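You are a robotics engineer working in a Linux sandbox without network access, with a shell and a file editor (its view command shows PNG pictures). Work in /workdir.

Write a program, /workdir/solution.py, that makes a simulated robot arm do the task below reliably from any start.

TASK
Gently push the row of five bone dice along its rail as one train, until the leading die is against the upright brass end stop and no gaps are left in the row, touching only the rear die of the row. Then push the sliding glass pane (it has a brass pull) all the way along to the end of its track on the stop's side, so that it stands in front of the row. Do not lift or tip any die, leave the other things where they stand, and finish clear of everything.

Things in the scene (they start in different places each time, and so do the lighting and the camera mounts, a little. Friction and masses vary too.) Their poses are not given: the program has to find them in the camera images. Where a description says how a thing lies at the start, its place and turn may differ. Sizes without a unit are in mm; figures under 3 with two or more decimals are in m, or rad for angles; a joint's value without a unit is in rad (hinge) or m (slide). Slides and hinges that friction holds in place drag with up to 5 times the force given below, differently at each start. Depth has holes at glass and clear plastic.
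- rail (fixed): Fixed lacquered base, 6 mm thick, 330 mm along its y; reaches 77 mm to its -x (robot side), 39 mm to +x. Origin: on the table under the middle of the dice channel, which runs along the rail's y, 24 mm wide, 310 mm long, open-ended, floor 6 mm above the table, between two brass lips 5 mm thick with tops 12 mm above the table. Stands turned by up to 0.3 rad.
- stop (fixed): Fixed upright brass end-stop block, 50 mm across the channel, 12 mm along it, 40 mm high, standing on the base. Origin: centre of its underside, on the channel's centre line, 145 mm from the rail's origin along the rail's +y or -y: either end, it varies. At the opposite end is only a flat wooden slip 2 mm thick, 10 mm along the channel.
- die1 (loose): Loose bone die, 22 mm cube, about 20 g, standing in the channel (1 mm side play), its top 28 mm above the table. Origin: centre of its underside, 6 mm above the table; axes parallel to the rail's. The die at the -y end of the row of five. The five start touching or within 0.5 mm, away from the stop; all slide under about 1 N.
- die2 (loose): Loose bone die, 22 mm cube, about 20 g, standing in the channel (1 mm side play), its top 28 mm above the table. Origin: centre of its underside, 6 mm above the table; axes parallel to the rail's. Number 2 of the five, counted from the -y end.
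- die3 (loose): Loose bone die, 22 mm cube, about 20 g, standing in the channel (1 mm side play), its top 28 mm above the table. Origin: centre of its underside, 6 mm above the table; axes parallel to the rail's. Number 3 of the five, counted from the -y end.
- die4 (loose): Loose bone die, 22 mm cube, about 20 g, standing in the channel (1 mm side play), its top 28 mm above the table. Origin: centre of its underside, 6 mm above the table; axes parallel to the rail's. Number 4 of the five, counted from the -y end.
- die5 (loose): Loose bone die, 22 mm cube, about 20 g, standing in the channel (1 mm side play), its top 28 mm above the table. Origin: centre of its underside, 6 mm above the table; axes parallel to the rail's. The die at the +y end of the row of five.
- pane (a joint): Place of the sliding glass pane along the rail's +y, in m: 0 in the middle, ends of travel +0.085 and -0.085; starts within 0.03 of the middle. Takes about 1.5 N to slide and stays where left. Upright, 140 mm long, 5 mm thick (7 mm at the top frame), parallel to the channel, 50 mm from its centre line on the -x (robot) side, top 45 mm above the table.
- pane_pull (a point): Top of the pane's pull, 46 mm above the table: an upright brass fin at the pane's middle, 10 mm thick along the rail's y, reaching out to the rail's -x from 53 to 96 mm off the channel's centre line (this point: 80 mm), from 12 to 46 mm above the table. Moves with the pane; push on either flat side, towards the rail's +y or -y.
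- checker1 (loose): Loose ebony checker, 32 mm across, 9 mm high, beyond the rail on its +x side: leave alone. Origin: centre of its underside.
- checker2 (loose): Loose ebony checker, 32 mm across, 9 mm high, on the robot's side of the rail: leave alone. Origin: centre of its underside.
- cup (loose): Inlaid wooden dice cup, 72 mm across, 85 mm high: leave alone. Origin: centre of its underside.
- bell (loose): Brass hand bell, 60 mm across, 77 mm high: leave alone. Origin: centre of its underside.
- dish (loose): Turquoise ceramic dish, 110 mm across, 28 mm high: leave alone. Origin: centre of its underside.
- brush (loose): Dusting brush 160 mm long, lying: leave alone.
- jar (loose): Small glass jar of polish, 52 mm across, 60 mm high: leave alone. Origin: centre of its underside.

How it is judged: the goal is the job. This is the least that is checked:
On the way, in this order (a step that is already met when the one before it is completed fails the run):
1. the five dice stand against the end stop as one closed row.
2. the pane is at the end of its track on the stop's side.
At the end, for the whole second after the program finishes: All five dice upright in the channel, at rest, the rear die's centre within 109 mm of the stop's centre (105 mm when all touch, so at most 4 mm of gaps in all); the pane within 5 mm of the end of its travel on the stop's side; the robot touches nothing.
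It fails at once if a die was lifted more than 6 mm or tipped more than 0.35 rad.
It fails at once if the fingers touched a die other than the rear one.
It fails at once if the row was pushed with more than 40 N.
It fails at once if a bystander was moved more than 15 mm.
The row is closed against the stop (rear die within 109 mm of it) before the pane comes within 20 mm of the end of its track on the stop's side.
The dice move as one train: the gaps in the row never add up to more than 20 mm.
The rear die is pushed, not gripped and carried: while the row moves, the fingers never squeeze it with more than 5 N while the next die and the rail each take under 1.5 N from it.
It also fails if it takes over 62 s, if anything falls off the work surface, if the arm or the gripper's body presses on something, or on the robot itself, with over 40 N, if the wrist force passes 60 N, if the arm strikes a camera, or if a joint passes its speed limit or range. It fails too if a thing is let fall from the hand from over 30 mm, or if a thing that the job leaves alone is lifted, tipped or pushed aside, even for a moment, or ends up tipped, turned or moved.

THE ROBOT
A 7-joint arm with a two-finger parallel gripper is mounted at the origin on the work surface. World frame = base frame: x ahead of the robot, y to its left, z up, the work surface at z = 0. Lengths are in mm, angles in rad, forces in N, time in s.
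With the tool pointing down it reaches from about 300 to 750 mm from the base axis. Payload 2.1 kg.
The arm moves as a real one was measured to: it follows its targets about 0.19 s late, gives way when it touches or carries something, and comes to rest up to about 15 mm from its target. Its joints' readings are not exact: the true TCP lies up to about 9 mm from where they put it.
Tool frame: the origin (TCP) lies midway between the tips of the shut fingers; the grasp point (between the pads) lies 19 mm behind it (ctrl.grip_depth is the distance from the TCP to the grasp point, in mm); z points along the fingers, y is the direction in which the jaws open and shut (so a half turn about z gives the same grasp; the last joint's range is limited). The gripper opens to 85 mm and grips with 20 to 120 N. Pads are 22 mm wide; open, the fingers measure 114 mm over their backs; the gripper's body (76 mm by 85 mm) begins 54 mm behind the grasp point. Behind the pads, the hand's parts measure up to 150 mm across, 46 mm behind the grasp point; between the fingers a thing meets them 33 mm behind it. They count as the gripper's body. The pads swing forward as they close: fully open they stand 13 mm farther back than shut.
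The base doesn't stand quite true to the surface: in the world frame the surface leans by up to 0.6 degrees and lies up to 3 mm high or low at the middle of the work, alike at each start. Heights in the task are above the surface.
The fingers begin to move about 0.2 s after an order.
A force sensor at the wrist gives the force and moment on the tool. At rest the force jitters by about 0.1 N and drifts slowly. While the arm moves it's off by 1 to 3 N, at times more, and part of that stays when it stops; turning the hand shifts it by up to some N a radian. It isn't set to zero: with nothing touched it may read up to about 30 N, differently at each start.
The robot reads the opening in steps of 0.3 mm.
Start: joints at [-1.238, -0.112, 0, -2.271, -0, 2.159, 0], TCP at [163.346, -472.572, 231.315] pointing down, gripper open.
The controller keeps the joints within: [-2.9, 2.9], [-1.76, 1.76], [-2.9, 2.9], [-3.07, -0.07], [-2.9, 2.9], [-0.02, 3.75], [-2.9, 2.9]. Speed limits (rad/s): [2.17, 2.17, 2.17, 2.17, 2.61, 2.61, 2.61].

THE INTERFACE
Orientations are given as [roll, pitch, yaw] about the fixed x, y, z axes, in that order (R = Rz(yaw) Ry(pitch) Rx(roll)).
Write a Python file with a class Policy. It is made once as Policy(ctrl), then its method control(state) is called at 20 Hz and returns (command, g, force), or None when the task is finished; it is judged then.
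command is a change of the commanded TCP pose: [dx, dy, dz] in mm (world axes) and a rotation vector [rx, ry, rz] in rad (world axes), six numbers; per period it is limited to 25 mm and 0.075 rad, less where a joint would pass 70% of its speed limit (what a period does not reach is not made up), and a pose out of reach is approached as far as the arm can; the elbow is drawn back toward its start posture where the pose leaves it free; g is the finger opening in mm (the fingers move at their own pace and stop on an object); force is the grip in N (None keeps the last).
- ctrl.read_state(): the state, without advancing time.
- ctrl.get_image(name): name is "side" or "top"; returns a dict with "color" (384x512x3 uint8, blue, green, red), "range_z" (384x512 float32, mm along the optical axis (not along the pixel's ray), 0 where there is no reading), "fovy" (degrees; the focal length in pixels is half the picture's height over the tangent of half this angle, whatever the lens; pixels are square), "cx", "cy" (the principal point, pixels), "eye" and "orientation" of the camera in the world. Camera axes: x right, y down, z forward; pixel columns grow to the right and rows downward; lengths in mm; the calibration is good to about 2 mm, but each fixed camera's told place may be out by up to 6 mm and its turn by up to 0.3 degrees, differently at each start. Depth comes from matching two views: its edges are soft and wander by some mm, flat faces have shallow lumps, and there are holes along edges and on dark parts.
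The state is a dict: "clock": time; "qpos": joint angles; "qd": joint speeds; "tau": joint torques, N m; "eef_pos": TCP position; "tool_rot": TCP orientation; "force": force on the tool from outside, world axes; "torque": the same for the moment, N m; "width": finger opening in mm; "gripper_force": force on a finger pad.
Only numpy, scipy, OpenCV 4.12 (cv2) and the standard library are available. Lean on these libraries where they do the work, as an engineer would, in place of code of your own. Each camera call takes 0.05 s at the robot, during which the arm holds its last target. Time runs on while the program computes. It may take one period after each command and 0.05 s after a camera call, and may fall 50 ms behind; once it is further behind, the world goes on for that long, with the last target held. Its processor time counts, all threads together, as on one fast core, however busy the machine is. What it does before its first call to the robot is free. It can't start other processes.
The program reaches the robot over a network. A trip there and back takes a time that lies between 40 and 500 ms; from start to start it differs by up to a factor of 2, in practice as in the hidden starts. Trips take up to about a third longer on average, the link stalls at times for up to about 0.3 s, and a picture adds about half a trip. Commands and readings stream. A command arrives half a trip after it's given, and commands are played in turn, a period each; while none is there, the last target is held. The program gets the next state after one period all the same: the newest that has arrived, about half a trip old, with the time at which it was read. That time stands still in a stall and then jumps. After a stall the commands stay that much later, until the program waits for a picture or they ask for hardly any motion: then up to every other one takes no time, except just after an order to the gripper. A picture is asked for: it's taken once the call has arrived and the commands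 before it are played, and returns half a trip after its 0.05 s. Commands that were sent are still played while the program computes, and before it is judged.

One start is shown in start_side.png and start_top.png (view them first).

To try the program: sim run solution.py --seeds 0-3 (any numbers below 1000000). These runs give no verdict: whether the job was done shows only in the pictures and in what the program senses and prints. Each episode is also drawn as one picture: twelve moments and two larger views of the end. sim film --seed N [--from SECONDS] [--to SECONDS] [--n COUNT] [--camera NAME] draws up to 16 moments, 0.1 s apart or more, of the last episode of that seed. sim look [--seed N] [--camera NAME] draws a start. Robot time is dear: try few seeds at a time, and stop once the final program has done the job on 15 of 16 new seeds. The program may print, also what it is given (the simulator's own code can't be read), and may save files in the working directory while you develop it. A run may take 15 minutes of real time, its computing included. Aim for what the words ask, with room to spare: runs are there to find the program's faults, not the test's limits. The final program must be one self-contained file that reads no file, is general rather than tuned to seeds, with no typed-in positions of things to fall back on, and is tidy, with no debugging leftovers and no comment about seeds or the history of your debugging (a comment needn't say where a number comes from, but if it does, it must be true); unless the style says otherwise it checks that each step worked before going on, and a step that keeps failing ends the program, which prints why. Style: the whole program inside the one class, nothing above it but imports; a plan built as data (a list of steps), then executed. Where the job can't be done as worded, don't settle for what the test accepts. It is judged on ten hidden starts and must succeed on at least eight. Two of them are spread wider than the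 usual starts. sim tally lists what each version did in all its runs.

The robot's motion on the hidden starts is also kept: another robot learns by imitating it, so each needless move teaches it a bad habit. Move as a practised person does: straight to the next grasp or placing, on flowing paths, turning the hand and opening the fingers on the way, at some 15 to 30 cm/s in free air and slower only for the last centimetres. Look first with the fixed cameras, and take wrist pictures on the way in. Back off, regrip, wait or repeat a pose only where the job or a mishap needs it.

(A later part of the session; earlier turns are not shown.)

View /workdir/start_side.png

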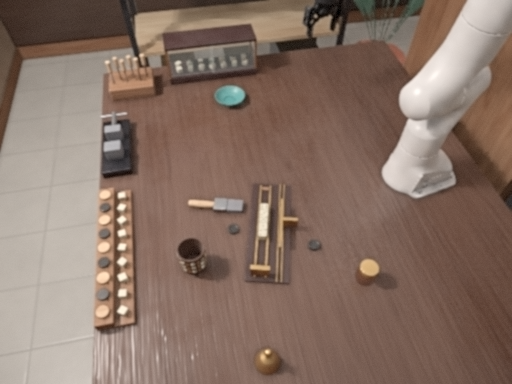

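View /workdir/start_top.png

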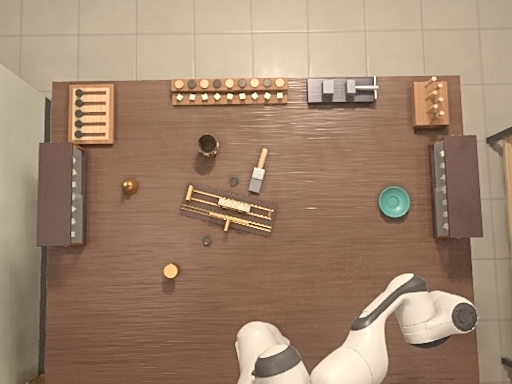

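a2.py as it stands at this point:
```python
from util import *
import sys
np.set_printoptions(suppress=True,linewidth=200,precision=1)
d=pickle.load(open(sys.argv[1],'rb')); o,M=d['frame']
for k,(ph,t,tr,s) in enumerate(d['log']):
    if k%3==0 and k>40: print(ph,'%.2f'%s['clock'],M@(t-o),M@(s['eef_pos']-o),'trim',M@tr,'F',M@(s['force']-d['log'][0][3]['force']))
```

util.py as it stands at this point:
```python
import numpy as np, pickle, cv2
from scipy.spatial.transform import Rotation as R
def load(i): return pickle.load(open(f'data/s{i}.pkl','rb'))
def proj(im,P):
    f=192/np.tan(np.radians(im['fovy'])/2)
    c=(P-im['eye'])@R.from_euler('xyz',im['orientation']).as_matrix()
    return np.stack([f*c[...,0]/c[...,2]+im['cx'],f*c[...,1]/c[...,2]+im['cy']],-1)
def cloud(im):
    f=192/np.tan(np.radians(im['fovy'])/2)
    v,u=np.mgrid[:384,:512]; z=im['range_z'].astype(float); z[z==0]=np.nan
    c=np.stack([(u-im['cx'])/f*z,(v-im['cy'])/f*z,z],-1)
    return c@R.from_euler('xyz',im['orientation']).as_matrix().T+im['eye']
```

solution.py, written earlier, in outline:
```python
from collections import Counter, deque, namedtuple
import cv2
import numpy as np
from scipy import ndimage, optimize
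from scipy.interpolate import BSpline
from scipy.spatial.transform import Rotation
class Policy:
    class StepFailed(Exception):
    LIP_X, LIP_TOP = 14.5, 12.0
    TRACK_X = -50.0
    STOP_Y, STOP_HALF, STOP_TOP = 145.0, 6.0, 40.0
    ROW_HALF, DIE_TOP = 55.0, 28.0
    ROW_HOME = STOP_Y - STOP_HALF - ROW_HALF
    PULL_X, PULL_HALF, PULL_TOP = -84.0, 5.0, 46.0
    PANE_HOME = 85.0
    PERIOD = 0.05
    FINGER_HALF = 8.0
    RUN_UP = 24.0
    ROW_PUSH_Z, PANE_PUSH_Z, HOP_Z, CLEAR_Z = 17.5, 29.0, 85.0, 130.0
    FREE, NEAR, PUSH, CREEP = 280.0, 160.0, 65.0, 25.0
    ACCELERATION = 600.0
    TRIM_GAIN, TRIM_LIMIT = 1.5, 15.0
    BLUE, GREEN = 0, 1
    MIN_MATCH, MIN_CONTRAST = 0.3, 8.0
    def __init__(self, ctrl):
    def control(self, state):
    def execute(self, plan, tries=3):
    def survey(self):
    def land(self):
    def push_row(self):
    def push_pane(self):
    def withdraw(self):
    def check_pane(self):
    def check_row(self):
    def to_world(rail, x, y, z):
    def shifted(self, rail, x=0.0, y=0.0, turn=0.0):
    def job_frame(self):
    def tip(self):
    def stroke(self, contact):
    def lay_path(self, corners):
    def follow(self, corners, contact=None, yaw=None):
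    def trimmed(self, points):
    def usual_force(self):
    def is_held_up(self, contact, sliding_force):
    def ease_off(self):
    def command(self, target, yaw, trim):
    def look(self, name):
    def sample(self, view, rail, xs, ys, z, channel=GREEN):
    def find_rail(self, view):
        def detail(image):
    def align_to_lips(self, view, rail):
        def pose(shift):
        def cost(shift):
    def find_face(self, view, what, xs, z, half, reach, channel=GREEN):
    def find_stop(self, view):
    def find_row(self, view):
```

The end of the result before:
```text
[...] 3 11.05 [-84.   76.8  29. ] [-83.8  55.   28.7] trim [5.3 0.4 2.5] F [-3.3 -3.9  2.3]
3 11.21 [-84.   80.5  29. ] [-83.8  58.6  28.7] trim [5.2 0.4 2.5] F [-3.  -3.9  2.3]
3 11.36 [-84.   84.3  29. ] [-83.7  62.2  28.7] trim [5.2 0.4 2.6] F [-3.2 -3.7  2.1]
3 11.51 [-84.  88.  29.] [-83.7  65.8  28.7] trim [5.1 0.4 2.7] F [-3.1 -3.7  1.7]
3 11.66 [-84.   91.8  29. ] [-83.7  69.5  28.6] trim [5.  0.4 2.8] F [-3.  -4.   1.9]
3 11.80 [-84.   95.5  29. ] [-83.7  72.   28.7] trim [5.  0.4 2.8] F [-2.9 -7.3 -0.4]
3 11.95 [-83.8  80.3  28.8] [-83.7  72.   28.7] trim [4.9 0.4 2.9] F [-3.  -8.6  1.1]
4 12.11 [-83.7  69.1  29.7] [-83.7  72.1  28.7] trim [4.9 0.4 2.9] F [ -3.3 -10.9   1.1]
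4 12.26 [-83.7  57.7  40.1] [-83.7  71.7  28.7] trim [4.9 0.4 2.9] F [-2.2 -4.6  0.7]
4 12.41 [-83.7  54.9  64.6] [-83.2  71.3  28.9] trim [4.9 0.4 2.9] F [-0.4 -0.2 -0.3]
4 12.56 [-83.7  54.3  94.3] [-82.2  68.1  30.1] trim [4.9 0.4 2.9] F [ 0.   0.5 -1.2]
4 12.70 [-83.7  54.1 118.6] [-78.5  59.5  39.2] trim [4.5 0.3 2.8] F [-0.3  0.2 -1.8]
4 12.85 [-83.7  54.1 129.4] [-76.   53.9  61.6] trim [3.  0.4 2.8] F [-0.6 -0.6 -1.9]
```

```bash
cd /workdir; python3 a2.py data/r357695.pkl | head -80; cat > a3.py <<'E'
from util import *
import sys
from solution import Policy
p=Policy.__new__(Policy); rows=[]
np.set_printoptions(suppress=True,linewidth=200,precision=0)
for f in sys.argv[1:]:
    d=pickle.load(open(f,'rb')); r=[]
    for im in (d['ims'][1],d['ims'][-1]):
        a=np.dstack([p.sample(im,d['side']['rail'],np.arange(40,-110,-.6),np.arange(190,-190,-.6),28,c) for c in range(3)]); r.append(a)
    for y in (139,29): u=int((190-d['a']*y)/.6); a[20:45,u]=(0,255,0)
    rows.append(np.hstack(r))
    if len(sys.argv)<6:
      for im,y in ((d['ims'][1],d['a']*d['row']-55),(im,d['a']*84-55)): print(p.sample(im,d['side']['rail'],np.arange(-7,8,2),y+np.arange(-14,15,2),28,0).mean(0))
cv2.imwrite('pics/z.png',np.vstack(rows))
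E
python3 a3.py data/r357695.pkl data/r340351.pkl data/r351821.pkl data/r364857.pkl
```

View /workdir/pics/z.png

View /workdir/pics/film_14_0.png

```text
1 2.53 [-36.  -33.8 138. ] [-85.8  44.2 161.6] trim [ 0. -0.  0.] F [-2.7  1.   0.2]
1 2.67 [-19.8 -66.1 126.6] [-69.9  12.6 154.4] trim [ 0. -0.  0.] F [-0.8 -0.1 -0.4]
1 2.83 [ -5.  -95.4 111.2] [-52.5 -21.8 145. ] trim [ 0. -0.  0.] F [-0.9 -0.4 -0.2]
1 2.98 [   0.  -105.4   82.5] [-37.3 -51.9 135.2] trim [ 0. -0.  0.] F [-0.6  0.3  0.1]
1 3.13 [   0.  -105.4   55.3] [-21.6 -84.8 121.2] trim [ 0. -0.  0.] F [-0.7  0.   0.6]
1 3.28 [   0.  -105.4   35.8] [ -11.9 -105.2   98.3] trim [0.9 0.  0.2] F [-0.1 -1.   0.5]
1 3.42 [   0.  -105.4   26.2] [ -10.  -106.9   68.7] trim [3.2 0.4 0.1] F [-1.3  0.4 -0. ]
1 3.58 [   0.  -105.4   21.4] [  -9.7 -103.3   42.2] trim [5.4 0.2 0.1] F [-1.   0.9 -1.1]
1 3.73 [   0.  -105.4   17.6] [  -7.7 -102.2   27.5] trim [ 7.3 -0.5  0.1] F [-1.5  0.8 -0.9]
1 3.88 [  -0.  -105.4   13.9] [  -4.5 -102.6   22.3] trim [ 8.6 -1.1  0.1] F [-1.   0.4 -0.1]
1 4.03 [   0.  -105.4   10.1] [  -1.4 -103.2   20.2] trim [ 9.1 -1.7  0.1] F [-1.4  0.1  0.2]
1 4.18 [   0.  -105.4    6.4] [   0.5 -103.3   17.4] trim [ 9.1 -2.1  0.1] F [-0.9  0.6 -0.1]
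1 4.33 [  -0.  -105.4    2.6] [   1.4 -103.3   13.5] trim [ 8.9 -2.6  0.1] F [-1.3  0.5 -0.3]
1 4.48 [   1.3 -104.     8.2] [   2.2 -103.4   11.7] trim [ 8.8 -2.8  0.1] F [-3.   0.6  5.9]
2 4.62 [   2.  -106.2   12.6] [   2.3 -103.5   11.6] trim [ 8.7 -2.8  0.2] F [-6.   2.  11.5]
2 4.78 [   2.2 -117.8   22.8] [   2.4 -103.4   11.8] trim [ 8.7 -2.8  0.2] F [-5.2  1.4  5.3]
2 4.93 [   2.3 -120.7   47.1] [   2.5 -103.7   11.9] trim [ 8.7 -2.8  0.2] F [-3.1  2.1  1.7]
2 5.08 [   2.3 -121.2   75.8] [   6.7 -111.1   15.5] trim [ 8.7 -2.8  0.2] F [-1.   1.4 -1.3]
2 5.22 [   2.3 -121.5  105.9] [  11.8 -122.    28. ] trim [ 8.7 -2.8  0.2] F [-0.1  0.3 -1.1]
2 5.38 [   2.3 -121.5  123.6] [  14.9 -124.9   54.9] trim [ 6.9 -2.2  0.2] F [-1.2 -0.2 -0.9]
2 5.53 [   2.3 -121.5  128. ] [  16.7 -123.8   86.1] trim [ 3.7 -1.5  0.2] F [-0.8  0.8  1. ]
3 5.68 [   1.6 -116.5  132.7] [  16.1 -122.4  114.6] trim [0.2 1.2 1.3] F [-0.8  0.3  1.4]
3 5.83 [   0.2 -106.6  119.1] [  14.8 -122.   126.3] trim [0.2 1.2 1.3] F [-0.8  0.1  0.4]
3 5.97 [   0.  -105.4   87.5] [  11.9 -118.2  127.1] trim [0.2 1.2 1.3] F [-0.7 -0.1  0.4]
3 6.12 [   0.  -105.4   59.3] [   6.7 -107.4  122.2] trim [0.2 1.2 1.3] F [-0.9  0.6  0.7]
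3 6.28 [   0.  -105.4   38.3] [   0.8 -100.5  104.2] trim [0.1 0.8 1.2] F [-1.8  1.   1. ]
3 6.42 [  -0.  -105.4   27.3] [  -3.  -100.4   75. ] trim [ 0.5 -0.3  1.2] F [-2.   0.8 -0.6]
3 6.58 [   0.  -105.4   22.1] [  -4.7 -101.9   47.4] trim [ 1.5 -1.2  1.2] F [-1.4  0.7 -0.7]
3 6.73 [   0.  -105.4   18.2] [  -6.3 -102.9   28.9] trim [ 2.8 -1.9  1.3] F [-1.1  0.8 -0.9]
3 6.88 [   0.  -105.4   14.5] [  -6.6 -103.5   22.5] trim [ 4.3 -2.3  1.3] F [-1.1  0.1 -0.1]
3 7.02 [   0.  -105.4   10.7] [  -5.6 -104.    21.1] trim [ 5.7 -2.7  1.3] F [-1.2  0.5 -0.1]
3 7.17 [   0.  -105.4    7. ] [  -3.9 -104.4   19.2] trim [ 6.7 -2.9  1.3] F [-1.3  0.2  0.3]
3 7.33 [   0.  -105.4    3.2] [  -2.5 -104.6   15.5] trim [ 7.3 -3.1  1.3] F [-0.8  0.7 -0.3]
3 7.47 [  -0.5 -105.1    4.4] [  -1.4 -104.6   11.9] trim [ 7.6 -3.2  1.3] F [-7.9  1.4 21.4]
4 7.62 [  -1.3 -105.4   12.1] [  -0.2 -105.    12. ] trim [ 7.5 -3.2  1.3] F [-5.2  1.   8.5]
4 7.78 [  -0.6 -115.2   17.5] [  -0.2 -105.    12. ] trim [ 7.4 -3.3  1.3] F [-5.   0.7  6. ]
4 7.93 [  -0.2 -121.8   38.8] [  -0.2 -105.1   12.1] trim [ 7.4 -3.3  1.3] F [-4.2  1.6  3.9]
4 8.07 [  -0.2 -122.6   65.8] [   1.7 -108.7   13.8] trim [ 7.4 -3.3  1.3] F [-1.8  0.8 -0.5]
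4 8.22 [  -0.2 -122.9   97.2] [   7.5 -120.    23.1] trim [ 7.4 -3.3  1.3] F [-1.6 -0.1 -0.7]
4 8.38 [  -0.2 -123.   119.3] [  10.8 -125.3   46.2] trim [ 6.5 -3.   1.3] F [-1.5  0.5 -0.3]
4 8.53 [  -0.2 -123.   127.9] [  13.  -124.9   78.3] trim [ 3.7 -2.4  1.3] F [-1.  -0.4 -0.8]
5 8.68 [  -0.2 -120.8  130.3] [  13.1 -124.1  107.2] trim [0.7 0.5 1.3] F [-0.3  0.9  0.4]
5 8.83 [  -0.  -108.8  128. ] [  11.6 -123.7  125.4] trim [-0.2  0.6  2.2] F [-1.2  0.3  0.6]
5 8.97 [  -0.  -105.4   99.1] [   9.9 -121.7  128.4] trim [-0.2  0.6  2.2] F [-0.9  0.6  0.3]
5 9.12 [   0.  -105.4   68.6] [   7.4 -112.9  126.6] trim [-0.2  0.6  2.2] F [-0.6  0.4  1.4]
5 9.28 [   0.  -105.4   44.9] [   1.  -103.5  113. ] trim [-0.2  0.6  2.2] F [-0.7  1.2  1.3]
5 9.42 [   0.  -105.4   30.2] [  -2.6 -102.2   89. ] trim [ 0.1 -0.1  2.2] F [-1.1  0.9  0.8]
5 9.57 [   0.  -105.4   23.6] [  -4.8 -102.7   57.3] trim [ 1.1 -0.8  2.2] F [-0.8  0.4 -0.7]
5 9.73 [   0.  -105.4   19.6] [  -6.2 -103.    35.1] trim [ 2.3 -1.3  2.2] F [-0.8  0.5 -1. ]
5 9.88 [   0.  -105.4   15.8] [  -6.7 -103.1   26.5] trim [ 3.8 -1.8  2.2] F [-1.2  0.5 -0.3]
5 10.03 [  -0.  -105.4   12.1] [  -6.1 -103.4   23.6] trim [ 5.3 -2.3  2.2] F [-1.5  0.5 -0.4]
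5 10.17 [   0.  -105.4    8.3] [  -4.8 -103.7   22. ] trim [ 6.4 -2.7  2.2] F [-1.1  0.1  0.1]
5 10.32 [   0.  -105.4    4.6] [  -3.3 -104.2   18.8] trim [ 7.3 -3.   2.2] F [-0.8  0.5  0.2]
5 10.48 [   0.  -105.4    0.8] [  -1.9 -104.6   14.6] trim [ 7.8 -3.2  2.2] F [-0.9  0.1  0. ]
5 10.62 [   0.  -105.4   -2.9] [  -0.6 -104.8   12.2] trim [ 8.1 -3.4  2.2] F [-0.7  0.6  0.8]
5 10.78 [   0.  -105.1    6.6] [  -0. -105.   12.] trim [ 8.1 -3.4  2.2] F [-5.6  1.6  9.2]
6 10.93 [   0.  -104.6   15.1] [  -0.  -105.    11.9] trim [ 8.1 -3.4  2.2] F [-5.7  1.6  9.2]
6 11.07 [ -0.  -96.7  18.3] [   0.1 -105.    12.1] trim [ 8.1 -3.4  2.2] F [-6.1  1.4  6.4]
6 11.22 [ -0.  -87.   17.8] [   1.6 -105.    13. ] trim [ 8.  -3.4  2.2] F [-1.4  0.3 -0.3]
6 11.38 [ -0.  -77.2  17.7] [   5.4 -102.9   15.1] trim [ 7.  -3.6  2.3] F [-1.   0.3  0.2]
6 11.53 [ -0.  -67.5  17.6] [  7.2 -95.6  15.2] trim [ 5.5 -3.5  3. ] F [-1.2  0.3 -0.4]
6 11.68 [ -0.  -57.7  17.5] [  9.  -86.4  15.2] trim [ 3.6 -3.5  3.6] F [-0.9  0.9  0.1]
6 11.82 [ -0.  -48.   17.5] [  9.9 -77.2  14.8] trim [ 1.4 -3.5  4.2] F [-1.1  0.4  0.2]
6 11.97 [ -0.  -38.2  17.5] [  8.7 -67.   14.5] trim [-0.7 -3.5  4.9] F [-0.6  0.5 -0.4]
6 12.12 [ -0.  -28.5  17.5] [  6.6 -57.1  15. ] trim [-2.3 -3.5  5.5] F [-0.3  0.3 -0.1]
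6 12.28 [ -0.  -19.   17.5] [  4.1 -47.4  15.9] trim [-3.4 -3.5  6. ] F [-1.5 -0.4 -0.1]
6 12.43 [-0.  -9.7 17.5] [  1.8 -37.6  17. ] trim [-3.9 -3.5  6.2] F [-1.1 -0.1 -0.2]
6 12.58 [ 0.  -1.  17.5] [ -0.  -27.4  17.8] trim [-4.1 -3.5  6.1] F [-0.8 -0.3 -0.1]
6 12.72 [-0.   7.  17.5] [ -1.1 -18.5  18.2] trim [-3.9 -3.4  6. ] F [-0.9  0.2  0.3]
6 12.88 [-0.  13.  17.5] [-1.7 -9.4 18.5] trim [-3.5 -3.4  5.8] F [-1.1  0.3  0.1]
6 13.02 [ 0.  17.3 17.5] [-1.8 -1.4 18.5] trim [-3.1 -3.4  5.6] F [-0.3  0.7 -0.1]
6 13.18 [ 0.  21.  17.5] [-1.7  6.3 18.4] trim [-2.8 -3.4  5.4] F [-1.   0.2  0.4]
6 13.32 [-0.  24.8 17.5] [-1.5 11.5 18.4] trim [-2.4 -3.4  5.2] F [-1.   0.8  0.1]
6 13.48 [-0.  28.5 17.5] [-1.5 15.3 18.4] trim [-2.1 -3.4  5. ] F [-1.7  0.   0.1]
6 13.62 [ 0.  32.3 17.5] [-1.4 18.4 18.4] trim [-1.7 -3.4  4.7] F [-0.9  0.4 -0.3]
6 13.78 [-0.  36.  17.5] [-1.2 21.3 18.5] trim [-1.4 -3.4  4.5] F [-0.6 -3.1  0.7]
6 13.93 [ 0.  39.8 17.5] [-1.2 21.3 18.5] trim [-1.2 -3.4  4.3] F [-0.9 -3.2  0.7]
6 14.07 [-1.1 21.4 18.6] [-1.1 21.5 18.6] trim [-1.2 -3.4  4.3] F [-1.2 -5.2  1.1]
7 14.22 [-1.1 14.8 20.3] [-1.1 21.6 18.6] trim [-1.2 -3.5  4.3] F [-1.4 -6.3  1.4]
7 14.38 [-1.1  4.9 37.1] [-1.1 20.8 18.6] trim [-1.2 -3.5  4.3] F [-1.   0.1 -0.1]
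[ 68.  68.  68.  73.  79.  95. 113. 134. 156. 174. 187. 197. 202. 205. 206.]
[ 75.  68.  61.  56.  54.  52.  56.  62.  69.  80.  90. 100. 109. 116. 123.]
[ 78.  77.  76.  78.  83.  96. 117. 142. 168. 189. 202. 209. 212. 214. 215.]
[ 93.  89.  84.  79.  76.  76.  80.  88.  98. 110. 121. 131. 139. 147. 153.]
[ 60.  60.  60.  63.  70.  81. 103. 127. 149. 171. 182. 191. 195. 196. 198.]
[131. 124. 115. 104.  95.  93.  95. 102. 113. 125. 135. 145. 152. 158. 163.]
[ 73.  71.  70.  72.  78.  91. 110. 134. 158. 177. 190. 198. 203. 205. 205.]
[ 67.  66.  65.  65.  68.  77.  94. 117. 141. 162. 174. 181. 184. 186. 187.]
Exception ignored on flushing sys.stdout:
BrokenPipeError: [Errno 32] Broken pipe
[ WARN:0@0.488] global loadsave.cpp:1063 imwrite_ Unsupported depth image for selected encoder is fallbacked to CV_8U.
```

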